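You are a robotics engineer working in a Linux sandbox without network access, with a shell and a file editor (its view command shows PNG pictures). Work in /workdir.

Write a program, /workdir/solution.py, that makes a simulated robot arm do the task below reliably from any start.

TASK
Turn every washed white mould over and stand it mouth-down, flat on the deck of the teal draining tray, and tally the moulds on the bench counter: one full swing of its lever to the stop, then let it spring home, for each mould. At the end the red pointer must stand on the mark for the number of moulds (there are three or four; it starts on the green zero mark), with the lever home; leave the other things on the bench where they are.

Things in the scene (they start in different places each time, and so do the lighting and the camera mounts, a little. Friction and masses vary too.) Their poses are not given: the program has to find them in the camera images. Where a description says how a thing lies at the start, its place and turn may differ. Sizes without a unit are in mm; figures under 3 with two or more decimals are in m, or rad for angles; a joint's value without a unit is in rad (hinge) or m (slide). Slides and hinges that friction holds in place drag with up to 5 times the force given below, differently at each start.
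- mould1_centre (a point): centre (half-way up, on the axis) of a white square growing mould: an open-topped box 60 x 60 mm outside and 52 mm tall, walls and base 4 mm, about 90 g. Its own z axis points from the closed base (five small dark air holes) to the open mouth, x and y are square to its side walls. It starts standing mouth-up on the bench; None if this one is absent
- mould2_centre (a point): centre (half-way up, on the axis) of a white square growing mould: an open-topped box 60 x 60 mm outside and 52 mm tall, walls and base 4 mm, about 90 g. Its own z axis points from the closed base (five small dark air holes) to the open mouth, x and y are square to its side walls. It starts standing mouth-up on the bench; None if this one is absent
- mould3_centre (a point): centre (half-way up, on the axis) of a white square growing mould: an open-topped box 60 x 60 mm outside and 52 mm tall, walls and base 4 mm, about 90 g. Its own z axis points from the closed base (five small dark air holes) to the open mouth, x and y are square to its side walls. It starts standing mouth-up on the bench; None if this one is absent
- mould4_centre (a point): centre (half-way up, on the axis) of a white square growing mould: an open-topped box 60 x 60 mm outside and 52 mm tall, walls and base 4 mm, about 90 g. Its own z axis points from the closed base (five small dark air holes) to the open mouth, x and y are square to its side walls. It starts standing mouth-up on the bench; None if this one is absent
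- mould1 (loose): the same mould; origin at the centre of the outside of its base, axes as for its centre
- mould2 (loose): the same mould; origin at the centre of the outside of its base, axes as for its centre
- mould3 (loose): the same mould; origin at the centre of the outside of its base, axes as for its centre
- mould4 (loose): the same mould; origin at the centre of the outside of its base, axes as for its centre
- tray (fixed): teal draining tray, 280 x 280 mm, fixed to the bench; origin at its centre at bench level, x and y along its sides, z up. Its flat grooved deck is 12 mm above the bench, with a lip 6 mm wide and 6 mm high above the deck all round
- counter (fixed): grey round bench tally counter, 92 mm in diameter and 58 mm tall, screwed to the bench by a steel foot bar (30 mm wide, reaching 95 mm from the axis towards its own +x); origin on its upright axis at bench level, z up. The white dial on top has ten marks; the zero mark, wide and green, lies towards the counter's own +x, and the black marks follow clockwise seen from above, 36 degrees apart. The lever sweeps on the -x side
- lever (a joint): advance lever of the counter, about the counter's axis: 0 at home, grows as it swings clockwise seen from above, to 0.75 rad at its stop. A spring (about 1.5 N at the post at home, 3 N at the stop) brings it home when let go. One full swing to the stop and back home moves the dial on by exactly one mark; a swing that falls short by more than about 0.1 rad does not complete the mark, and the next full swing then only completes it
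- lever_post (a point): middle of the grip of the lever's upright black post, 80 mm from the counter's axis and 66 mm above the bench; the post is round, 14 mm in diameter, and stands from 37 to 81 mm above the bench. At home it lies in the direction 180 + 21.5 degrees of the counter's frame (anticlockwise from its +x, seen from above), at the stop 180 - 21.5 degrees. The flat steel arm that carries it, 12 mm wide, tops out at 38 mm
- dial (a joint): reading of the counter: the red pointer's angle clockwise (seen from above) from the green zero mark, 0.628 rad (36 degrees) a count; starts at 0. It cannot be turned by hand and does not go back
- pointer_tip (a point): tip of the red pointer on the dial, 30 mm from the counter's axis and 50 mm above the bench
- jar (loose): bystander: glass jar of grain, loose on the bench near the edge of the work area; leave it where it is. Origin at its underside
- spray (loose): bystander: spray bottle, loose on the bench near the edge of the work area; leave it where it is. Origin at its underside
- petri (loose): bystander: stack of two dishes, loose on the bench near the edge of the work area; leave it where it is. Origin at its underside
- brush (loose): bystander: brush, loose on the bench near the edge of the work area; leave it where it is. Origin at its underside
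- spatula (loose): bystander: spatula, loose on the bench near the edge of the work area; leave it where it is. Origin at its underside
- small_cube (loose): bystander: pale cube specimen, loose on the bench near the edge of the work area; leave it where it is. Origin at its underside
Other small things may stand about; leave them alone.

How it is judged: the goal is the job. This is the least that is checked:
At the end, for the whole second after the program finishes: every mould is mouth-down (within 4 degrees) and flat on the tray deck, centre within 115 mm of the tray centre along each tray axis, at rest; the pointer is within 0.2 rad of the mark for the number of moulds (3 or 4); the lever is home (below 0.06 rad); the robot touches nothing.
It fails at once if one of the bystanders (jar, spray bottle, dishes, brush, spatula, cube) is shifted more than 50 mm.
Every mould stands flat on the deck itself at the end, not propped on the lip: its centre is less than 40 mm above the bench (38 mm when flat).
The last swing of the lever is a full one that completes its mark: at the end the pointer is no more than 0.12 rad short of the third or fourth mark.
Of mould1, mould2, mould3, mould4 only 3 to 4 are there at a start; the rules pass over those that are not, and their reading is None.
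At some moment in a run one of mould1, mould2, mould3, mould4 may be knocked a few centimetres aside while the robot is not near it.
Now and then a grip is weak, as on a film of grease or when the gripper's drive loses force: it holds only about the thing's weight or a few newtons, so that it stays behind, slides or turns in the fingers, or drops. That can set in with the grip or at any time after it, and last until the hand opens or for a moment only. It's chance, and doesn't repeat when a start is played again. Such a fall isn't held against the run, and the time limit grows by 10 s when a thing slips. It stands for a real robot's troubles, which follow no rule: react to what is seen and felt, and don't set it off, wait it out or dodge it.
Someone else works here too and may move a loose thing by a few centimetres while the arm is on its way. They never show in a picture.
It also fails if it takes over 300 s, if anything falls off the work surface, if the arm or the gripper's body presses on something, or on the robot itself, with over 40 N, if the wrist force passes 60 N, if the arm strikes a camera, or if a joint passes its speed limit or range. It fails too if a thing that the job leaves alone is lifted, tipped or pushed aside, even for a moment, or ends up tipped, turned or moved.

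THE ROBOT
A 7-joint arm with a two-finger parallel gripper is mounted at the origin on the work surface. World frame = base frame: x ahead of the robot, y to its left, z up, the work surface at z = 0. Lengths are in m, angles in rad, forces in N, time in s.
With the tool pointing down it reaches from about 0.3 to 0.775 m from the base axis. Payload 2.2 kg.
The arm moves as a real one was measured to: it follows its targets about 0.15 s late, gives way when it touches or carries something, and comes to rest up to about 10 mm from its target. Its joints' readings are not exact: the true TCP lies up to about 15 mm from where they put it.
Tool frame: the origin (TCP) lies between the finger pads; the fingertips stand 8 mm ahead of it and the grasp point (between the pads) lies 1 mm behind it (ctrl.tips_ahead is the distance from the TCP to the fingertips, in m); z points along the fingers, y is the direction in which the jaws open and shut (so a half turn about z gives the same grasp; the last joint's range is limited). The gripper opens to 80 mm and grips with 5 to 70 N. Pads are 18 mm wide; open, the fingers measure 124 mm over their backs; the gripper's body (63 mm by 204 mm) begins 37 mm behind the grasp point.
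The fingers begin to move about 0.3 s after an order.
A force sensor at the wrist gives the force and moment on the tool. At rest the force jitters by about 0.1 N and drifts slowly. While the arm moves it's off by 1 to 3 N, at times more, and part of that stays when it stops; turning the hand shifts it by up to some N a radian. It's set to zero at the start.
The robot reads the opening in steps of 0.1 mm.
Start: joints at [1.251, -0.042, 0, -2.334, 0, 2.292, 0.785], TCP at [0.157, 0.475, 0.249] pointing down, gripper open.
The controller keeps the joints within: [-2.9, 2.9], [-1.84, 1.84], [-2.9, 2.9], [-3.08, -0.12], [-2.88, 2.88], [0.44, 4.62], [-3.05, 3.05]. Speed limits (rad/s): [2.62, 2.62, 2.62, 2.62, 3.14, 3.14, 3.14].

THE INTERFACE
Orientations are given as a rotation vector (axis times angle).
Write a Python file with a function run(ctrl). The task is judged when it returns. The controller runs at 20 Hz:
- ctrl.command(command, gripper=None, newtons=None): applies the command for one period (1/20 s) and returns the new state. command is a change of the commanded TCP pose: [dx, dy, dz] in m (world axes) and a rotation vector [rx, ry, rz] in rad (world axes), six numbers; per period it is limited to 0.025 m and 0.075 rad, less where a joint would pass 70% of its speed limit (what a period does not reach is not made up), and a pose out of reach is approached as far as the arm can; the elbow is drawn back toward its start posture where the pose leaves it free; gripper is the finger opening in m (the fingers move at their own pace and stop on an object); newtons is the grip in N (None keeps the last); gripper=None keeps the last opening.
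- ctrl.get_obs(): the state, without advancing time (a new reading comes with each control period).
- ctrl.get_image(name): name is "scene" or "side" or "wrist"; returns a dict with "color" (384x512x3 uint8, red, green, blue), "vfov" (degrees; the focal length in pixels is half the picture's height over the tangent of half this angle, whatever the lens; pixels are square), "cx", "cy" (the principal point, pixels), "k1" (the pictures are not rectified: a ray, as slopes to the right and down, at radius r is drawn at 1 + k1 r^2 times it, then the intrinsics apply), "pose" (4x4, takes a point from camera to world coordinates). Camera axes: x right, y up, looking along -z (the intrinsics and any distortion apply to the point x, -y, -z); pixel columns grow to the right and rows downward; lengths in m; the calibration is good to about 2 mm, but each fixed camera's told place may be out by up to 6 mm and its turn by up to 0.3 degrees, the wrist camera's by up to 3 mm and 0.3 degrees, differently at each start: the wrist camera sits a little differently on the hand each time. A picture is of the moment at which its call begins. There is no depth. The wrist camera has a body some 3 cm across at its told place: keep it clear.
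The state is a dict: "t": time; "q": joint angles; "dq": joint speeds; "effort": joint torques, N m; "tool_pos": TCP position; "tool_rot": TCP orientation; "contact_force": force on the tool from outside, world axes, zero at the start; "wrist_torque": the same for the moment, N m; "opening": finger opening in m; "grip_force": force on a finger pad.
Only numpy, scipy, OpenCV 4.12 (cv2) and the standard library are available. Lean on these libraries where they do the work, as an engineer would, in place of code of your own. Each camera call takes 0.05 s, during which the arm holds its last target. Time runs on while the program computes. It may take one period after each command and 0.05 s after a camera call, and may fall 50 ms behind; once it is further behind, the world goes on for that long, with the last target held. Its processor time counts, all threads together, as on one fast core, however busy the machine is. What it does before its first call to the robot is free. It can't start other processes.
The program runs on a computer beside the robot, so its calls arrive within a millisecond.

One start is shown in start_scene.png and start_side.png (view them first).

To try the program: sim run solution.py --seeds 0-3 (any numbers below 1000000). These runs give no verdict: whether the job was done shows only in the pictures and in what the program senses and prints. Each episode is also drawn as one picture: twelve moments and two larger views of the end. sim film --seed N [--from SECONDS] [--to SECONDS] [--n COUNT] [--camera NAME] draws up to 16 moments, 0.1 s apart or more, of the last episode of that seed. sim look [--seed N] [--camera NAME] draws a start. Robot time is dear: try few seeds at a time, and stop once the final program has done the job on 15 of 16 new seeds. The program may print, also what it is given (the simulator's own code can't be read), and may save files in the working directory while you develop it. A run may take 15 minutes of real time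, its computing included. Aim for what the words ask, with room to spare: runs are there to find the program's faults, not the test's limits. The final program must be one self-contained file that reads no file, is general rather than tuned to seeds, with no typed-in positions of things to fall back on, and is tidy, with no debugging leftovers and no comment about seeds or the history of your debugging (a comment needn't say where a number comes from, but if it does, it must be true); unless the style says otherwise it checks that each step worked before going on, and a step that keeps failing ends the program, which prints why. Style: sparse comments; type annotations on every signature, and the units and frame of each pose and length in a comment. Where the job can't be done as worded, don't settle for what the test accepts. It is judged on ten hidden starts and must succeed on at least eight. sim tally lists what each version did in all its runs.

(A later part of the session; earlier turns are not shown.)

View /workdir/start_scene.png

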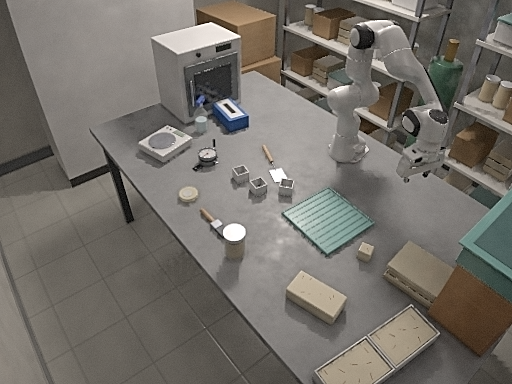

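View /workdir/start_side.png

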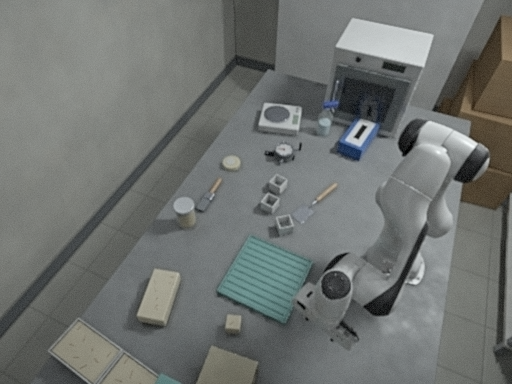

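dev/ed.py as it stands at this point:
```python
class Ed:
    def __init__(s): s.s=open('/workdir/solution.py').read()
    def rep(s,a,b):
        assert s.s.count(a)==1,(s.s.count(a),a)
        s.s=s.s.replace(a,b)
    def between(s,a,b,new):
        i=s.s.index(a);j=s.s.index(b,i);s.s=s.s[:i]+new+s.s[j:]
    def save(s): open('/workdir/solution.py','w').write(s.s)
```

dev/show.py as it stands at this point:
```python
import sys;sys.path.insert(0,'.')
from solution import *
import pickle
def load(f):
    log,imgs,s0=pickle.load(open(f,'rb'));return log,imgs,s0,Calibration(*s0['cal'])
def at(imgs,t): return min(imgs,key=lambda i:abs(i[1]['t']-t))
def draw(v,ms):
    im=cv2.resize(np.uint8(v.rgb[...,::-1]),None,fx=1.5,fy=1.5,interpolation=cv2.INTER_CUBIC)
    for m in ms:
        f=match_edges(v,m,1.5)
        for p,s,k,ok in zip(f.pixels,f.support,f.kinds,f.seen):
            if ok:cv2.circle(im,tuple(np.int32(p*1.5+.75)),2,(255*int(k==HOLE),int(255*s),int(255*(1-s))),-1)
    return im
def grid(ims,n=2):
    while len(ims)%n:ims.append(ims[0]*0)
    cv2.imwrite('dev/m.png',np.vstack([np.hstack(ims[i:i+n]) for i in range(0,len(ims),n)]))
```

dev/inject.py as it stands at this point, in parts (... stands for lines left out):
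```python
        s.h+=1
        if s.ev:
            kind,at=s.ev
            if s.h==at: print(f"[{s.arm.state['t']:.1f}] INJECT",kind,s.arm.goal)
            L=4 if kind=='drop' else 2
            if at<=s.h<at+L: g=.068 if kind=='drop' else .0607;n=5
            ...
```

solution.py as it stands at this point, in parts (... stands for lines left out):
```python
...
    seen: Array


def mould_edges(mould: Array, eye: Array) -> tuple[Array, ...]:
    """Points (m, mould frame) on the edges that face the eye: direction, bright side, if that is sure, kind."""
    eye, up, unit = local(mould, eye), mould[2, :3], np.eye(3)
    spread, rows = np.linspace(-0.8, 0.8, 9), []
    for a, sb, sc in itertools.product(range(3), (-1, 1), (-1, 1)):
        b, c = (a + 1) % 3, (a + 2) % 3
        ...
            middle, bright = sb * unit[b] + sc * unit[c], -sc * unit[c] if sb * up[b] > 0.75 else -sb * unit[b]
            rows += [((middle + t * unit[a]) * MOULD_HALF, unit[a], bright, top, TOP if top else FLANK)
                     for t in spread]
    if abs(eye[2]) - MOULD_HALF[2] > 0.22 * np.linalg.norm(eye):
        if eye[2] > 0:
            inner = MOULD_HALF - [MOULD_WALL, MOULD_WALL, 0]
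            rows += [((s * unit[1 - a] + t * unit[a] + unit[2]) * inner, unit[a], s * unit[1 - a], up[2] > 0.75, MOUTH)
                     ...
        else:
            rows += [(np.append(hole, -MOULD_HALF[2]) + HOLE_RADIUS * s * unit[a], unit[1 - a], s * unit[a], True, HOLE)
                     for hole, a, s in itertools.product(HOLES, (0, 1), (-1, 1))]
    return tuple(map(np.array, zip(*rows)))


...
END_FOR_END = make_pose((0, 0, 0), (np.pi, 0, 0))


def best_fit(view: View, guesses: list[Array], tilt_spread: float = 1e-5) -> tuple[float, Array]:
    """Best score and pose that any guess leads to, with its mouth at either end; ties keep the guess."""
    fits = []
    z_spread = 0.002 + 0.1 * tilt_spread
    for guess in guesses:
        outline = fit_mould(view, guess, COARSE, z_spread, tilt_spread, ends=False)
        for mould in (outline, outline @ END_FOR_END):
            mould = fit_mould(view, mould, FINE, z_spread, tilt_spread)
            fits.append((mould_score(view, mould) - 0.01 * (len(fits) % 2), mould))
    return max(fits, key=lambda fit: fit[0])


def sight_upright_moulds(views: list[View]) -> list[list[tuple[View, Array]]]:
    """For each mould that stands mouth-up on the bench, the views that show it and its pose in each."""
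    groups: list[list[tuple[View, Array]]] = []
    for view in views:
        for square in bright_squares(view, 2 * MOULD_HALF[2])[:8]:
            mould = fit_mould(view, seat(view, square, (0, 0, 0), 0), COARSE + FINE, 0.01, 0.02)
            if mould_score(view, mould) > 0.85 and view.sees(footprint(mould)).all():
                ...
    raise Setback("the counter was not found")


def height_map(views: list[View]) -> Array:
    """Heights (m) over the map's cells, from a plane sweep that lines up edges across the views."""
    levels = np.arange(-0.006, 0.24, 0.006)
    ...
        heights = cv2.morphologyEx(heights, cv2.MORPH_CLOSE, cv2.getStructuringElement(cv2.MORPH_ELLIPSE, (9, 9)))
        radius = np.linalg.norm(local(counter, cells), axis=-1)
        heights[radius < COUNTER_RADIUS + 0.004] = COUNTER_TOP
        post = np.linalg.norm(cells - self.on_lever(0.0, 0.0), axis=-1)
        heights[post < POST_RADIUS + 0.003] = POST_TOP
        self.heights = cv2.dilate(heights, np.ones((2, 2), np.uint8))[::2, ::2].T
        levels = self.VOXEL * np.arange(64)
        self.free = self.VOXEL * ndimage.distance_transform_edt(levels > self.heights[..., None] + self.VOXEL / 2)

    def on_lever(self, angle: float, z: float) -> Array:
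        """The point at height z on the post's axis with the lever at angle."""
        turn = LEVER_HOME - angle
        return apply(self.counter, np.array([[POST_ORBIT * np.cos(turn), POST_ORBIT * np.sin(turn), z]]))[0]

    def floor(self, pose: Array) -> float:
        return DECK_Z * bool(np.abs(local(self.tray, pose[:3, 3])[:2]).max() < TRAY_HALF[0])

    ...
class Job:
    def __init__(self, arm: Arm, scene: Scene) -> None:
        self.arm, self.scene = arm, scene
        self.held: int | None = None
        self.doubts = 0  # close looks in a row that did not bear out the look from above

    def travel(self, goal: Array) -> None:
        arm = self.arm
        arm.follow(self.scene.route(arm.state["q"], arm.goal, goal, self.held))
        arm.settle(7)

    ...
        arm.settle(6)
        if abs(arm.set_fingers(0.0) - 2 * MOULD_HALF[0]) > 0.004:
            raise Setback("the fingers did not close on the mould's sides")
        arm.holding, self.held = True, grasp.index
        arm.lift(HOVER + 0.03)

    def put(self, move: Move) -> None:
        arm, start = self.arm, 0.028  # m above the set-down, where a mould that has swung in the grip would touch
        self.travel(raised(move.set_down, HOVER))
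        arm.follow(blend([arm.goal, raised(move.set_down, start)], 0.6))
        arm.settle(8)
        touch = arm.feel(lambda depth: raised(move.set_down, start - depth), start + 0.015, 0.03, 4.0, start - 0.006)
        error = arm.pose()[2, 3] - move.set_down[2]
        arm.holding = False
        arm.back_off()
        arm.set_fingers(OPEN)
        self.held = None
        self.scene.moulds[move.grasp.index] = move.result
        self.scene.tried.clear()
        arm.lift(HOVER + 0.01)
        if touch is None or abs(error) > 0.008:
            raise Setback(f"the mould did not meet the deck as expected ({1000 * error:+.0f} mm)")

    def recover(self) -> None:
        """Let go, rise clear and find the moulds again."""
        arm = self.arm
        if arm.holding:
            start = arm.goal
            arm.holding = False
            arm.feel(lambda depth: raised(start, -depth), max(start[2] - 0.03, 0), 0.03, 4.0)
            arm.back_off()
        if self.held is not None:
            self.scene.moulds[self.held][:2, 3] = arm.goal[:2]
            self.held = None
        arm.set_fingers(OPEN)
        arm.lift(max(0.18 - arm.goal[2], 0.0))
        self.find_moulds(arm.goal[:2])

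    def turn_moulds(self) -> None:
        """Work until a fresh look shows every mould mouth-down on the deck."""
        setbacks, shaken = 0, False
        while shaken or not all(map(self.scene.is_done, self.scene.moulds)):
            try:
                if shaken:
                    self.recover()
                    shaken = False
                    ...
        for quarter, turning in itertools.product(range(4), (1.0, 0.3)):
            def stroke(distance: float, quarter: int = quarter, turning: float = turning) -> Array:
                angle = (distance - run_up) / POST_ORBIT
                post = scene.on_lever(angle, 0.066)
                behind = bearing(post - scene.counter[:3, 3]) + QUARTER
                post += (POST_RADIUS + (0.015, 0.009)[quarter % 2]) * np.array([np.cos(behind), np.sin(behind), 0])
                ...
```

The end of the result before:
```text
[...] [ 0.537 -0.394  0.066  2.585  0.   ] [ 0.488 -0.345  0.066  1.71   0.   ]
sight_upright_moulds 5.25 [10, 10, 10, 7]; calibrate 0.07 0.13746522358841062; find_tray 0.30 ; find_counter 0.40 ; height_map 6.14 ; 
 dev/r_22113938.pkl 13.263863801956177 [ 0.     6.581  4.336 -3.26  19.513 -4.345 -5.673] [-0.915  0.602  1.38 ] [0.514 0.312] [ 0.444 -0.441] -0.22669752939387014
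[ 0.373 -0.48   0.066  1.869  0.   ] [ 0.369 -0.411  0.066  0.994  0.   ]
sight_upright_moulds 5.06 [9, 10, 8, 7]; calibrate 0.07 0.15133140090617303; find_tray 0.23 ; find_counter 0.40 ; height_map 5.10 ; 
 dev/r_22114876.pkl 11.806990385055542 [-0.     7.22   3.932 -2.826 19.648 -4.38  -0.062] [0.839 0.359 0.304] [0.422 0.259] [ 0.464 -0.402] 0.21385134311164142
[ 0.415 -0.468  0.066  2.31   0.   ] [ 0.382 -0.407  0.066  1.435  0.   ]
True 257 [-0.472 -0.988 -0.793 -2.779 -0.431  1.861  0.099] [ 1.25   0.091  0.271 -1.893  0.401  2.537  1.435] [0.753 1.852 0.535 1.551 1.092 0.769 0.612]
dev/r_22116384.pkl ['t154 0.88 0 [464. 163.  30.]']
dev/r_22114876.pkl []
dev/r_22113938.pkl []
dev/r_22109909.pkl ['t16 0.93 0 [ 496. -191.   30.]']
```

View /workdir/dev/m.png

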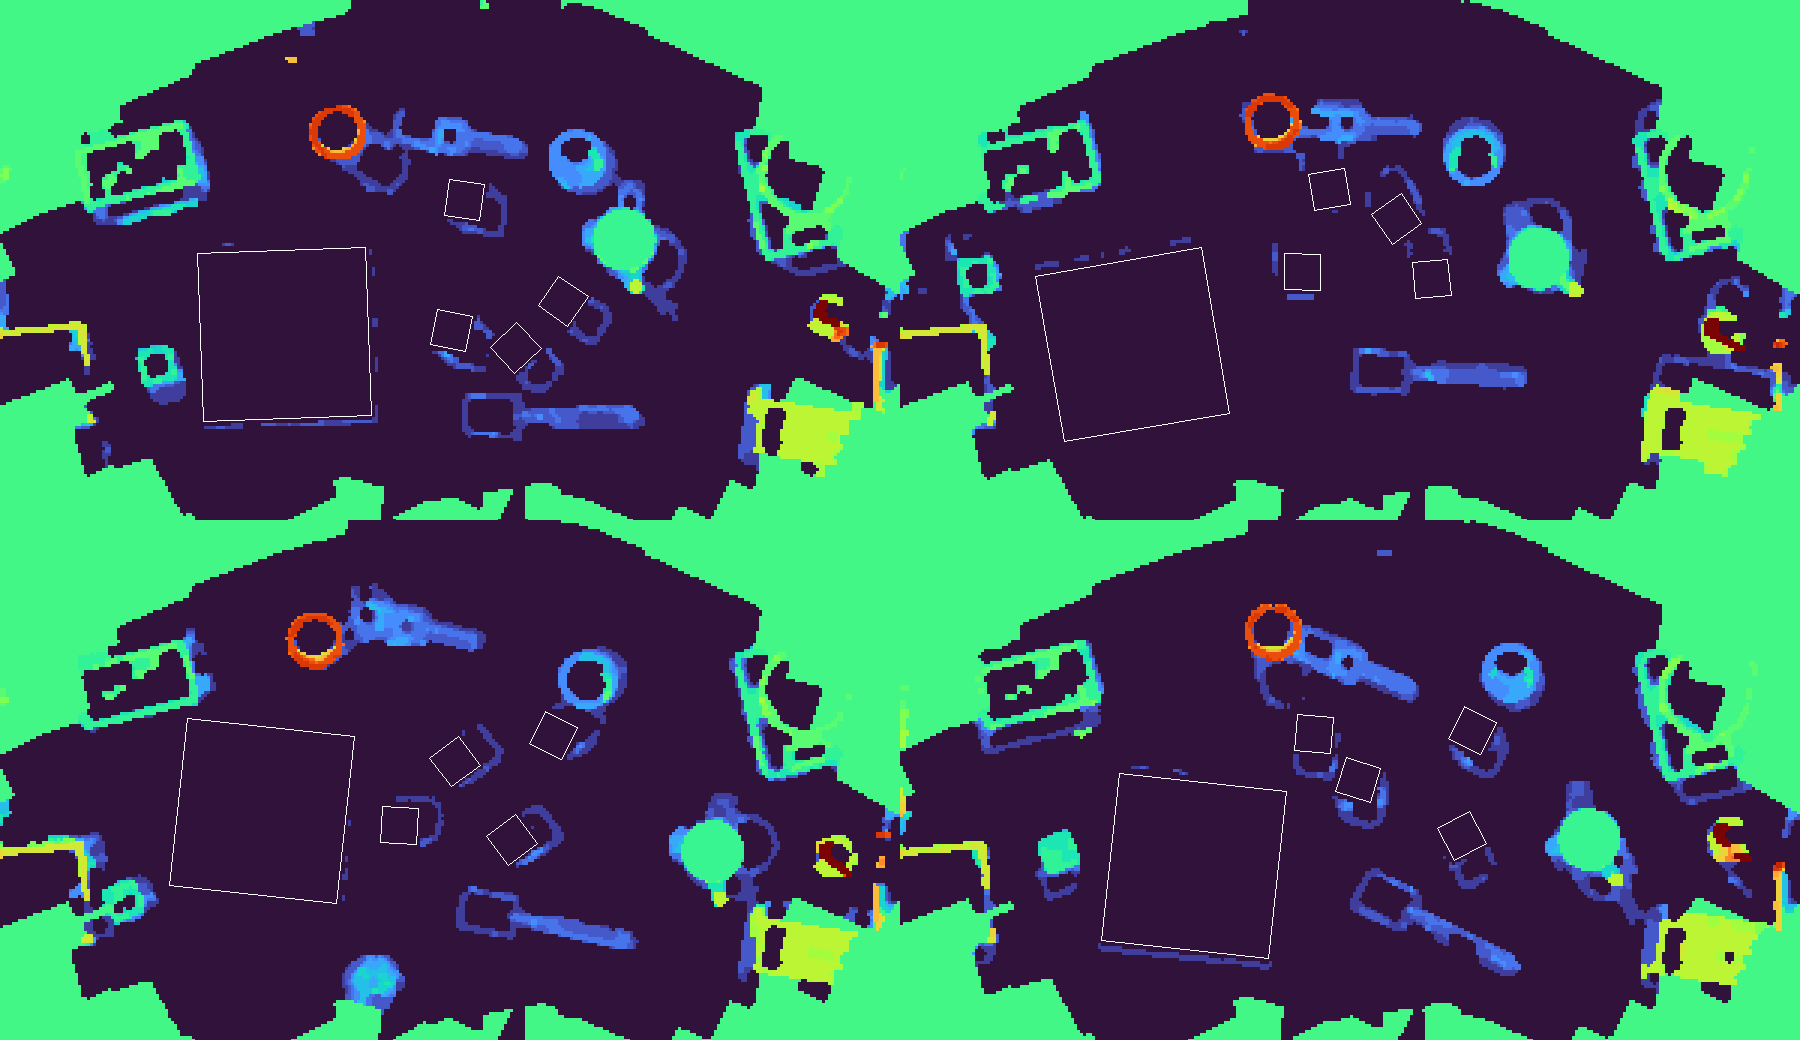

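```bash
cd /workdir; python3 - <<'E'
import sys;sys.path.insert(0,'dev')
from ed import Ed
e=Ed()
e.between("def best_fit(","def sight_upright",'''def best_fit(view: View, guesses: list[Array], tilt_spread: float = 1e-5) -> tuple[float, Array]:
    """Best score and pose that any guess leads to, with its mouth at either end.

    A near tie goes to a fit that shows a mouth or a base, and then to the way round that was guessed.
    """
    fits = []
    z_spread = 0.002 + 0.1 * tilt_spread
    for guess in guesses:
        outline = fit_mould(view, guess, COARSE, z_spread, tilt_spread, ends=False)
        for flipped, mould in enumerate((outline, outline @ END_FOR_END)):
            mould = fit_mould(view, mould, FINE, z_spread, tilt_spread)
            score = mould_score(view, mould)
            fits.append((score + 0.1 * shows_end(mould, view.eye) - 0.01 * flipped, score, mould))
    return max(fits, key=lambda fit: fit[0])[1:]


''')
e.rep('''def mould_edges(''','''def shows_end(mould: Array, eye: Array) -> bool:
    """Whether the mouth or the base faces the eye squarely enough to be made out."""
    eye = local(mould, eye)
    return bool(abs(eye[2]) - MOULD_HALF[2] > 0.22 * np.linalg.norm(eye))


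def mould_edges(''')
e.rep("    eye, up, unit = local(mould, eye), mould[2, :3], np.eye(3)\n","    end_shows, eye, up, unit = shows_end(mould, eye), local(mould, eye), mould[2, :3], np.eye(3)\n")
e.between("    if abs(eye[2]) - MOULD_HALF[2] > 0.22 * np.linalg.norm(eye):\n        if eye","    return tuple(map(np.array",'''    if end_shows and eye[2] > 0:
        inner = MOULD_HALF - [MOULD_WALL, MOULD_WALL, 0]
        rows += [((s * unit[1 - a] + t * unit[a] + unit[2]) * inner, unit[a], s * unit[1 - a], up[2] > 0.75, MOUTH)
                 for a, s, t in itertools.product((0, 1), (-1, 1), spread)]
    elif end_shows:
        rows += [(np.append(hole, -MOULD_HALF[2]) + HOLE_RADIUS * s * unit[a], unit[1 - a], s * unit[a], True, HOLE)
                 for hole, a, s in itertools.product(HOLES, (0, 1), (-1, 1))]
''')
e.rep('''def height_map(''','''def on_lever(counter: Array, angle: float, z: float) -> Array:
    """The point at height z on the post's axis, with the lever at angle."""
    turn = LEVER_HOME - angle
    return apply(counter, np.array([[POST_ORBIT * np.cos(turn), POST_ORBIT * np.sin(turn), z]]))[0]


def find_lever(view: View, counter: Array) -> float:
    """The lever's angle: where the picture is darkest along the black post."""
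    angles = np.arange(-0.15, LEVER_SWING + 0.1, 0.01)
    turns = np.linspace(0, 2 * np.pi, 12, endpoint=False)
    ring = 0.8 * POST_RADIUS * np.c_[np.cos(turns), np.sin(turns), 0 * turns]
    posts = np.array([np.vstack([on_lever(counter, angle, z) + ring for z in (0.045, 0.06, 0.075)]) for angle in angles])
    return float(angles[sample(view.light, view.project(posts)).mean(1).argmin()])


def height_map(''')
e.between("    def on_lever(self","    def floor(","")
e.rep("self.on_lever(0.0, 0.0)","on_lever(counter, 0.0, 0.0)");e.rep("scene.on_lever(angle, 0.066)","on_lever(scene.counter, angle, 0.066)")
e.between("    def put(self","    def turn_moulds",'''    def put(self, move: Move) -> None:
        arm = self.arm
        high, low = 0.07, 0.028  # m above the set-down: clear of another mould, and of a swing in the grip
        self.travel(raised(move.set_down, high))
        if arm.feel(lambda depth: raised(move.set_down, high - depth), high - low, 0.05, 6.0) is not None:
            arm.back_off()
            raise Setback("something is in the way on the tray")
        arm.settle(4)
        touch = arm.feel(lambda depth: raised(move.set_down, low - depth), low + 0.015, 0.03, 4.0, low - 0.006)
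        error = arm.pose()[2, 3] - move.set_down[2]
        arm.holding = False
        arm.back_off()
        arm.set_fingers(OPEN)
        self.held = None
        self.scene.moulds[move.grasp.index] = move.result
        self.scene.tried.clear()
        arm.lift(HOVER + 0.01)
        if touch is None or abs(error) > 0.008:
            raise Setback(f"the mould did not meet the deck as expected ({1000 * error:+.0f} mm)")

    def recover(self) -> None:
        """Put back a mould that is still held, rise clear and find the moulds again."""
        arm = self.arm
        if arm.holding:
            arm.lift(max(0.15 - arm.goal[2], 0.0))
            above = raised(self.held.goal, HOVER)
            self.travel(above)
            arm.holding = False
            arm.feel(lambda depth: raised(above, -depth), HOVER + 0.005, 0.03, 4.0, HOVER - 0.006)
            arm.back_off()
        if self.held is not None:
            self.scene.moulds[self.held.index][:2, 3] = arm.goal[:2]
            self.held = None
        arm.set_fingers(OPEN)
        arm.lift(max(0.18 - arm.goal[2], 0.0))
        self.find_moulds(arm.goal[:2])

''')
e.rep("self.held: int | None = None","self.held: Grasp | None = None")
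e.rep("True, grasp.index\n","True, grasp\n")
e.rep("arm.goal, goal, self.held))","arm.goal, goal, self.held and self.held.index))")
e.save()
E
cat > dev/t9.py <<'E'
import sys;sys.path.insert(0,'dev')
from show import *
import glob
ims=[]
for f in sorted(glob.glob('dev/r_*.pkl')):
    log,imgs,s0,cal=load(f);r=[]
    for im,o in imgs:
        if abs(o['tool_pos'][2]-.17)<.025 and np.hypot(*(o['tool_pos'][:2]-s0['counter'][:2,3]))<.08:
            v=View(Shot(im,o['q']),cal);p=find_pointer(v,s0['counter'][:2,3]);c=s0['counter'].copy()
            if p is not None:c[:2,3]=p[:2,3]
            r.append((round(find_lever(v,c),2),int(v.sees(on_lever(c,0,.081)[None])[0]),(1e3*(c-s0['counter'])[:2,3]).round().tolist()));last=np.uint8(v.rgb[...,::-1])
    if r:print(f,r);ims.append(last)
grid(ims[-9:],3)
E
python3 dev/t9.py
cat > dev/inject2.py <<'E'

# ======== fault injection
import random
_cmd=Rec.command
def _c(s,d,g=None,n=None):
    if not hasattr(s,'k'): s.k=0;s.h=0;s.rng=random.Random(time.time());s.pick=s.rng.sample(range(3,8),2)
    if s.arm.holding:
        if s.h==0:
            s.k+=1;s.ev=(s.rng.choice([.0597,.0598,.05985]),s.rng.randint(25,90)) if s.k in s.pick else None
        s.h+=1
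        if s.ev:
            w,at=s.ev
            if s.h==at: print(f"[{s.arm.state['t']:.1f}] INJECT",w,s.arm.goal)
            if at<=s.h<at+10: g=w;n=5
            elif s.h>=at+10: g=0.0
            if s.h==at+12:print('   grip',s.arm.state['grip_force'],s.arm.state['opening'])
    else: s.h=0
    return _cmd(s,d,g,n)
Rec.command=_c
_put=Job.put
def _p(s,mv):
    s.n=getattr(s,'n',0)+1
    if s.n==2:
        u=random.uniform(.112,.15);dx=u-local(s.scene.deck,mv.result[:3,3])[0];mv.set_down=mv.set_down+np.r_[s.scene.deck[:3,0]*dx,0,0];mv.result=make_pose(s.scene.deck[:3,0]*dx)@mv.result;print('INJECT lip',u)
    return _put(s,mv)
Job.put=_p
E
cat solution.py dev/tail.py dev/inject2.py > dev/run.py; sim run dev/run.py --seeds 3,8,9 | grep -v 'feel 0.0[2389]\|feel None 0.042'
```

View /workdir/dev/m.png

```text
dev/r_21962285.pkl [(0.0, 1, [-0.0, -3.0]), (0.0, 1, [0.0, -4.0]), (0.01, 1, [1.0, -4.0]), (0.0, 1, [0.0, -4.0]), (0.0, 1, [0.0, -4.0])]
dev/r_21982596.pkl [(0.0, 1, [-0.0, -1.0]), (0.0, 1, [-0.0, -1.0]), (0.0, 1, [-0.0, -1.0]), (0.0, 1, [-1.0, -1.0])]
dev/r_21986262.pkl [(0.0, 1, [1.0, 0.0])]
dev/r_21986948.pkl [(0.0, 1, [-1.0, 2.0]), (0.01, 1, [-1.0, 1.0]), (0.0, 1, [-1.0, 2.0]), (0.01, 1, [-1.0, 1.0])]
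dev/r_22040087.pkl [(0.0, 1, [1.0, -2.0]), (0.01, 1, [1.0, -3.0])]
dev/r_22042015.pkl [(0.01, 1, [2.0, -1.0]), (0.01, 1, [2.0, -1.0])]
dev/r_22047506.pkl [(0.0, 1, [2.0, -1.0]), (0.0, 1, [2.0, -1.0])]
dev/r_22047637.pkl [(0.01, 1, [1.0, -1.0]), (0.01, 1, [0.0, -1.0])]
dev/r_22113938.pkl [(0.0, 1, [-2.0, 1.0]), (0.0, 1, [-3.0, 1.0])]
dev/r_22114876.pkl [(0.01, 0, [-0.0, -0.0]), (0.01, 1, [-1.0, -1.0])]
dev/r_22116384.pkl [(0.01, 1, [0.0, -2.0]), (0.01, 1, [-0.0, -2.0])]
seed 3: ran (203.37 s, 10.72 s of it while the program computed)
  peaks (forces smoothed over 0.04 s; joint_speed as a share of its limit): {'wrist_N': 18.08, 'joint_speed': 0.52}; upsets: ['mould1 was moved 25 mm at 26.8 s', 'mould4 knocked at 36.8 s']
  printed:
    cal [-0.     7.083  4.5   -3.114 19.223 -4.478 -3.11 ] [-0.466  0.91  -0.47 ] tray [0.441 0.274] counter [ 0.597 -0.295] [array([ 0.447, -0.004,  0.026]), array([ 0.419, -0.111,  0.026]), array([ 0.496, -0.19 ,  0.026]), array([ 0.665, -0.026,  0.026])]
    [17.4] plan m3 [ 0.667 -0.011  0.037  1.427  0.524] room 13 -> [ 0.441  0.263  0.057  1.605 -1.047] merit 22 cpu 0.15
    [28.8] aim [-0.377 -0.24   1.225 -5.029  0.   ] sc 0.90 cpu 0.37
    [39.6] plan m3 [0.44  0.285 0.057 1.605 0.524] room 16 -> [ 0.498  0.341  0.049  1.605 -1.047] merit 31 cpu 0.06
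    [42.5] aim [ 0.522 -0.332  0.34   8.029  0.   ] sc 0.85 cpu 0.29
    INJECT lip 0.12242821204533165
    [54.2] detect ['0.91 -1@[497. 394.  42.] t9'] cpu 0.76
    [56.3] detect ['1.00 1@[434.  18.  26.] t0', '0.95 1@[ 416. -108.   26.] t0', '0.95 1@[ 478. -129.   26.] t0'] cpu 0.31
    [56.3] plan m3 [ 0.496  0.393  0.053  1.609 -0.147] room 16 -> [0.498 0.356 0.049 1.605 0.   ] merit 29 cpu 0.06
    [58.8] aim [-1.282 -0.236  1.032  4.107 14.038] sc 0.96 cpu 0.20
    [69.2] detect ['0.96 -1@[497. 354.  39.] t0'] cpu 0.62
    [71.2] detect ['0.99 1@[434.  18.  26.] t0', '0.92 1@[ 416. -109.   26.] t0', '0.93 1@[ 478. -128.   26.] t0'] cpu 0.44
    [71.2] plan m0 [0.437 0.032 0.037 1.367 0.524] room 16 -> [ 0.442  0.223  0.057  1.605 -1.047] merit 26 cpu 0.11
    [73.3] aim [-0.282 -0.498  0.616  4.42   0.   ] sc 0.97 cpu 0.25
    [84.2] plan m0 [0.442 0.245 0.057 1.605 0.524] room 16 -> [ 0.378  0.337  0.049  1.605 -1.047] merit 31 cpu 0.03
    [87.0] aim [ 0.725 -0.273  0.63  15.17  -0.   ] sc 0.83 cpu 0.25
    [91.7] INJECT 0.0597 [ 0.417  0.281  0.149  1.614 -0.107]
       grip 44.88079944625497 0.059739999999999994
    [99.7] detect ['0.96 -1@[497. 354.  39.] t0', '0.97 -1@[378. 352.  40.] t0'] cpu 0.52
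    [101.8] detect ['0.94 1@[ 416. -109.   26.] t0', '0.97 1@[ 478. -129.   25.] t0'] cpu 0.27
    [101.8] plan m1 [ 0.49  -0.137  0.036 -0.62   0.524] room 16 -> [ 0.442  0.223  0.057  1.605 -1.047] merit 22 cpu 0.08
    [105.4] aim [-0.266  0.234  1.469 -3.495  0.   ] sc 0.89 cpu 0.31
    [110.1] INJECT 0.0598 [ 0.476 -0.035  0.148 -0.478  0.496]
       grip 44.917055424302816 0.059739999999999994
    [118.0] plan m1 [0.442 0.245 0.057 1.605 0.524] room 16 -> [ 0.503  0.201  0.049  1.605 -1.047] merit 24 cpu 0.13
    [120.8] aim [-1.046 -0.33   0.813 -2.788  0.   ] sc 0.84 cpu 0.29
    [133.1] detect ['0.95 -1@[497. 354.  39.] t0', '1.00 -1@[378. 352.  40.] t0', '0.97 -1@[501. 218.  40.] t0'] cpu 0.66
    [135.2] detect ['0.95 1@[ 413. -107.   26.] t0'] cpu 0.29
    [135.2] plan m3 [ 0.404 -0.119  0.037 -2.194  0.524] room 16 -> [ 0.364  0.18   0.057  1.605 -1.047] merit 16 cpu 0.19
    [140.8] aim [ 0.528  0.786  0.192  3.905 -0.   ] sc 0.98 cpu 0.38
    [155.9] plan m3 [0.363 0.202 0.057 1.605 0.436] room 15 -> [ 0.383  0.197  0.049  1.605 -1.134] merit 21 cpu 0.07
    [159.1] aim [ 1.347 -3.702  0.413 -4.455  0.   ] sc 0.81 cpu 0.34
    [171.6] detect ['1.00 -1@[384. 212.  40.] t0', '0.97 -1@[497. 354.  39.] t0', '1.00 -1@[501. 217.  40.] t0', '1.00 -1@[378. 352.  40.] t0'] cpu 0.70
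    [174.9] read_dial -0.001858590152243959 cpu 0.12
    [198.8] read_dial 3.9743187802560995 cpu 0.07
    the dial reads 3.97
    [201.6] detect ['1.00 -1@[384. 211.  40.] t0', '0.96 -1@[497. 354.  39.] t0', '1.00 -1@[378. 352.  40.] t0', '0.98 -1@[501. 218.  40.] t0'] cpu 0.57
    4 moulds are mouth-down on the tray and tallied
    /workdir/dev/r_22159489.pkl
seed 8: ran (200.17 s, 10.32 s of it while the program computed)
  peaks (forces smoothed over 0.04 s; joint_speed as a share of its limit): {'wrist_N': 22.3, 'joint_speed': 0.56}; upsets: ['mould4 knocked at 17.2 s', 'mould1 was moved 16 mm at 29.6 s']
  printed:
    cal [-0.     3.287  2.03  -4.648 17.083 -0.284 -4.161] [ 0.955  1.47  -0.662] tray [0.487 0.287] counter [ 0.506 -0.396] [array([0.442, 0.033, 0.026]), array([ 0.474, -0.147,  0.026]), array([ 0.628, -0.214,  0.026]), array([ 0.558, -0.043,  0.026])]
    [17.4] plan m3 [ 0.554 -0.029  0.037  1.864  0.349] room 16 -> [ 0.489  0.276  0.057  1.685 -1.222] merit 26 cpu 0.09
    [28.1] aim [ 2.249 -1.332  2.559 -3.319  0.   ] sc 0.96 cpu 0.32
    [38.9] plan m3 [0.486 0.297 0.057 1.685 0.524] room 16 -> [ 0.539  0.358  0.049  1.685 -1.047] merit 32 cpu 0.05
    [42.0] aim [ 0.707  1.273  3.059 10.88  -0.   ] sc 0.99 cpu 0.31
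    INJECT lip 0.13153350258708518
    [53.8] detect ['0.92 -1@[535. 415.  48.] t13'] cpu 0.58
    [55.8] detect ['1.00 1@[482. -80.  26.] t0', '0.98 1@[445.  29.  26.] t0'] cpu 0.33
    [57.3] detect ['0.95 1@[482. -80.  26.] t0', '0.97 1@[ 639. -205.   27.] t0'] cpu 0.42
    [57.3] plan m3 [ 0.535  0.413  0.059  1.702 -0.218] room 16 -> [0.538 0.373 0.049 1.685 0.   ] merit 30 cpu 0.05
    [60.0] aim [ -0.813   3.81   -1.937 -15.563  35.045] sc 0.97 cpu 0.22
    [70.1] detect ['0.98 -1@[538. 370.  40.] t0'] cpu 0.43
    [71.9] detect ['0.99 1@[445.  30.  26.] t0', '0.98 1@[482. -79.  26.] t0'] cpu 0.26
    [73.8] detect ['0.94 1@[480. -80.  26.] t0', '1.00 1@[ 637. -204.   27.] t0'] cpu 0.38
    [73.8] plan m1 [0.445 0.045 0.037 1.613 0.436] room 13 -> [ 0.493  0.236  0.057  1.685 -1.134] merit 23 cpu 0.18
    [76.1] aim [-0.954  2.509  1.525  1.476  0.   ] sc 0.99 cpu 0.26
    [87.2] plan m1 [0.491 0.258 0.057 1.685 0.524] room 16 -> [ 0.42   0.344  0.049  1.685 -1.047] merit 31 cpu 0.04
    [90.1] aim [ 0.397  0.001  2.795 22.257 -0.   ] sc 0.99 cpu 0.29
    [102.5] detect ['0.98 -1@[539. 370.  39.] t0', '0.98 -1@[421. 357.  39.] t0'] cpu 0.51
    [104.8] detect ['0.96 1@[482. -80.  26.] t0', '1.00 1@[ 639. -205.   28.] t0'] cpu 0.63
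    [104.8] plan m3 [ 0.495 -0.088  0.037 -0.528  0.524] room 16 -> [ 0.493  0.236  0.057  1.685 -1.047] merit 23 cpu 0.08
    [108.5] aim [-1.795  4.708  2.323 10.376  0.   ] sc 0.92 cpu 0.26
    [115.4] INJECT 0.0597 [ 0.493  0.168  0.149  1.219 -0.715]
       grip 44.945379928685725 0.059739999999999994
    [120.8] plan m3 [0.491 0.258 0.057 1.685 0.524] room 16 -> [ 0.555  0.219  0.049  1.685 -1.047] merit 24 cpu 0.12
    [123.3] aim [  1.391   1.201   2.76  -15.057  -0.   ] sc 0.99 cpu 0.29
    [130.3] INJECT 0.0597 [ 0.555  0.219  0.077  1.685 -1.047]
       grip 44.99363088514656 0.059739999999999994
    [135.0] detect ['0.99 -1@[556. 233.  40.] t0', '0.99 -1@[539. 370.  39.] t0', '0.99 -1@[421. 357.  40.] t0'] cpu 0.48
    [137.4] detect ['1.00 1@[ 638. -204.   27.] t0'] cpu 0.17
    [137.4] plan m0 [ 0.651 -0.211  0.038 -0.459  0.349] room 15 -> [ 0.418  0.187  0.057  1.685 -1.222] merit 15 cpu 0.05
    [139.9] aim [-0.172  4.675  2.1    8.433 -0.   ] sc 0.95 cpu 0.27
    [152.8] plan m0 [0.416 0.209 0.057 1.685 0.436] room 16 -> [ 0.436  0.205  0.049  1.685 -1.134] merit 22 cpu 0.03
    [155.7] aim [  0.796  -0.245   2.018 -14.931   0.   ] sc 0.98 cpu 0.25
    [167.8] detect ['0.97 -1@[437. 217.  40.] t0', '0.99 -1@[556. 233.  41.] t0', '0.99 -1@[421. 357.  40.] t0', '0.97 -1@[538. 370.  39.] t0'] cpu 0.62
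    [171.2] read_dial 0.0021151146425245062 cpu 0.13
    [195.6] read_dial 3.995380562427116 cpu 0.06
    the dial reads 4.00
    [198.6] detect ['0.95 -1@[436. 217.  39.] t0', '0.99 -1@[556. 233.  40.] t0', '1.00 -1@[538. 370.  40.] t0', '0.99 -1@[421. 357.  40.] t0'] cpu 0.43
    4 moulds are mouth-down on the tray and tallied
    /workdir/dev/r_22160350.pkl
seed 9: stopped at 202.38 s: the program stopped with an error, or used up its computing time (202.38 s, 21.08 s of it while the program computed)
  peaks (forces smoothed over 0.04 s; joint_speed as a share of its limit): {'wrist_N': 6.01, 'joint_speed': 0.47}; upsets: ['mould1 was moved 22 mm at 27.2 s', 'mould4 knocked at 53.9 s']
  printed:
    Traceback (most recent call last):
      File "/workdir/dev/run.py", line 1303, in run
        pickle.dump((REC.log,REC.imgs,REC.scene0),open(f,'wb'))
        ~~~~~~~~~~~^^^^^^^^^^^^^^^^^^^^^^^^^^^^^^^^^^^^^^^^^^^^
    OSError: [Errno 27] File too large
    cal [-0.     5.536 -1.314 -1.251 17.856 -5.003 -3.178] [-1.507  1.989 -0.676] tray [0.458 0.283] counter [ 0.468 -0.43 ] [array([ 0.496, -0.034,  0.026]), array([ 0.555, -0.176,  0.026]), array([ 0.635, -0.069,  0.026])]
    [17.4] plan m0 [ 0.49  -0.02   0.037  1.964  0.524] room 16 -> [ 0.459  0.272  0.057  1.594 -1.047] merit 27 cpu 0.11
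    [28.1] aim [ 0.958 -0.848  1.514  1.383  0.   ] sc 1.00 cpu 0.32
    [38.6] plan m0 [0.458 0.294 0.057 1.594 0.524] room 16 -> [ 0.517  0.349  0.049  1.594 -1.047] merit 31 cpu 0.05
    [41.7] aim [ 0.542 -1.223  2.296 -5.645 -0.   ] sc 0.93 cpu 0.30
    INJECT lip 0.12300852755087362
    52 s: the mould did not meet the deck as expected (+9 mm)
    [54.5] detect [] cpu 0.44
    [55.9] detect [] cpu 0.27
    [58.0] detect ['0.92 1@[ 555. -176.   27.] t0', '0.99 1@[615. -81.  28.] t0'] cpu 0.22
    [58.9] detect ['0.93 1@[ 555. -176.   27.] t0', '1.00 1@[615. -81.  27.] t0'] cpu 0.15
    [60.2] detect [] cpu 0.20
    [62.2] detect ['0.93 1@[ 555. -176.   28.] t0'] cpu 0.29
    [63.4] detect ['0.99 1@[616. -81.  27.] t0', '0.91 1@[ 555. -176.   27.] t0'] cpu 0.38
    [64.7] detect [] cpu 0.39
    [65.9] detect [] cpu 0.24
    [67.1] detect [] cpu 0.52
    [69.2] detect [] cpu 0.28
    [70.5] detect [] cpu 0.57
    [72.0] detect ['0.97 1@[616. -82.  27.] t0'] cpu 0.20
    72 s: only 2 of the 3 moulds can be found
    [73.7] detect ['0.99 1@[615. -81.  28.] t0'] cpu 0.20
    [75.5] detect [] cpu 0.49
    [76.9] detect [] cpu 0.30
    [79.3] detect ['0.96 1@[ 555. -176.   27.] t0', '0.96 1@[615. -81.  27.] t0'] cpu 0.42
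    [80.5] detect ['0.91 1@[ 555. -176.   27.] t0', '0.99 1@[615. -81.  27.] t0'] cpu 0.14
    [81.7] detect [] cpu 0.16
    [83.8] detect ['0.93 1@[ 555. -176.   28.] t0'] cpu 0.25
    [85.0] detect ['0.99 1@[616. -81.  27.] t0', '0.92 1@[ 555. -176.   27.] t0'] cpu 0.29
    [86.2] detect [] cpu 0.35
    [87.6] detect [] cpu 0.25
    [88.8] detect [] cpu 0.52
    [90.9] detect [] cpu 0.40
    [92.3] detect [] cpu 0.39
    [93.8] detect ['0.97 1@[616. -82.  27.] t0'] cpu 0.20
    94 s: only 2 of the 3 moulds can be found
    [95.5] detect ['0.99 1@[615. -81.  28.] t0'] cpu 0.20
    [97.3] detect [] cpu 0.45
    [98.7] detect [] cpu 0.44
    [101.3] detect ['0.96 1@[ 555. -176.   27.] t0', '0.95 1@[615. -81.  27.] t0'] cpu 0.42
    [102.5] detect ['0.91 1@[ 555. -176.   27.] t0', '0.99 1@[615. -81.  27.] t0'] cpu 0.26
    [103.8] detect [] cpu 0.27
    [105.9] detect ['0.93 1@[ 555. -176.   28.] t0'] cpu 0.30
    [107.1] detect ['0.99 1@[616. -81.  27.] t0', '0.92 1@[ 555. -176.   27.] t0'] cpu 0.40
    [108.4] detect [] cpu 0.42
    [109.6] detect [] cpu 0.26
    [110.8] detect [] cpu 0.44
    [112.8] detect [] cpu 0.42
    [114.3] detect [] cpu 0.59
    [115.8] detect ['0.97 1@[616. -81.  27.] t0'] cpu 0.19
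    116 s: only 2 of the 3 moulds can be found
    [117.5] detect ['0.99 1@[615. -81.  28.] t0'] cpu 0.19
    [119.3] detect [] cpu 0.46
    [120.7] detect [] cpu 0.44
    [123.2] detect ['0.96 1@[ 555. -176.   27.] t0', '0.95 1@[615. -81.  27.] t0'] cpu 0.39
    [124.3] detect ['0.91 1@[ 555. -176.   27.] t0', '0.99 1@[615. -81.  27.] t0'] cpu 0.18
    [125.6] detect [] cpu 0.24
    [127.7] detect ['0.93 1@[ 555. -176.   28.] t0'] cpu 0.35
    [128.9] detect ['0.99 1@[616. -81.  27.] t0', '0.92 1@[ 555. -176.   27.] t0'] cpu 0.34
    [130.1] detect [] cpu 0.37
    [131.4] detect [] cpu 0.35
    [132.6] detect [] cpu 0.35
    [134.6] detect [] cpu 0.30
    [136.0] detect [] cpu 0.54
    [137.5] detect ['0.97 1@[616. -81.  27.] t0'] cpu 0.20
    138 s: only 2 of the 3 moulds can be found
    [139.2] detect ['0.99 1@[615. -81.  28.] t0'] cpu 0.22
    [141.0] detect [] cpu 0.36
    [142.3] detect [] cpu 0.23
    [144.8] detect ['0.96 1@[ 555. -176.   27.] t0', '0.95 1@[615. -81.  27.] t0'] cpu 0.25
    [145.9] detect ['0.92 1@[ 555. -176.   27.] t0', '0.99 1@[615. -81.  27.] t0'] cpu 0.17
    [147.1] detect [] cpu 0.20
    [149.1] detect ['0.93 1@[ 555. -176.   28.] t0'] cpu 0.30
    [150.4] detect ['0.99 1@[616. -81.  27.] t0', '0.92 1@[ 555. -176.   27.] t0'] cpu 0.32
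    [151.6] detect [] cpu 0.22
    [152.8] detect [] cpu 0.37
    [154.2] detect [] cpu 0.32
    [156.2] detect [] cpu 0.46
    [157.7] detect [] cpu 0.26
    [159.1] detect ['0.97 1@[616. -81.  27.] t0'] cpu 0.14
    159 s: only 2 of the 3 moulds can be found
    [160.7] detect ['0.99 1@[615. -81.  28.] t0'] cpu 0.16
    [162.5] detect [] cpu 0.54
    [163.9] detect [] cpu 0.38
    [166.4] detect ['0.96 1@[ 555. -176.   27.] t0', '0.95 1@[615. -81.  27.] t0'] cpu 0.46
    [167.6] detect ['0.91 1@[ 555. -176.   27.] t0', '0.99 1@[615. -81.  27.] t0'] cpu 0.16
    [168.8] detect [] cpu 0.23
    [170.8] detect ['0.93 1@[ 555. -176.   28.] t0'] cpu 0.29
    [172.1] detect ['0.99 1@[616. -81.  27.] t0', '0.92 1@[ 555. -176.   27.] t0'] cpu 0.35
    [173.3] detect [] cpu 0.30
    [174.6] detect [] cpu 0.30
    [175.8] detect [] cpu 0.31
    [177.8] detect [] cpu 0.31
    [179.2] detect [] cpu 0.58
    [180.8] detect ['0.97 1@[616. -81.  27.] t0'] cpu 0.14
    181 s: only 2 of the 3 moulds can be found
    [182.4] detect ['0.99 1@[615. -81.  28.] t0'] cpu 0.13
    [184.2] detect [] cpu 0.44
    [185.6] detect [] cpu 0.40
    [188.0] detect ['0.96 1@[ 555. -176.   27.] t0', '0.96 1@[615. -81.  27.] t0'] cpu 0.37
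    [189.1] detect ['0.92 1@[ 555. -176.   27.] t0', '0.99 1@[615. -81.  27.] t0'] cpu 0.14
    [190.4] detect [] cpu 0.21
    [192.4] detect ['0.93 1@[ 555. -176.   28.] t0'] cpu 0.36
    [193.8] detect ['0.99 1@[616. -81.  27.] t0', '0.92 1@[ 555. -176.   27.] t0'] cpu 0.30
    [195.0] detect [] cpu 0.31
    [196.3] detect [] cpu 0.28
    [197.5] detect [] cpu 0.38
    [199.4] detect [] cpu 0.42
    [200.9] detect [] cpu 0.41
    [202.3] detect ['0.97 1@[616. -82.  27.] t0'] cpu 0.09
    202 s: only 2 of the 3 moulds can be found
    stopped: turning the moulds keeps failing
    /workdir/dev/r_22163013.pkl
seed 3 drawn, picture: /workdir/pics/film_23_3.png
seed 8 drawn, picture: /workdir/pics/film_23_8.png
seed 9 drawn, picture: /workdir/pics/film_23_9.png
3 run
```

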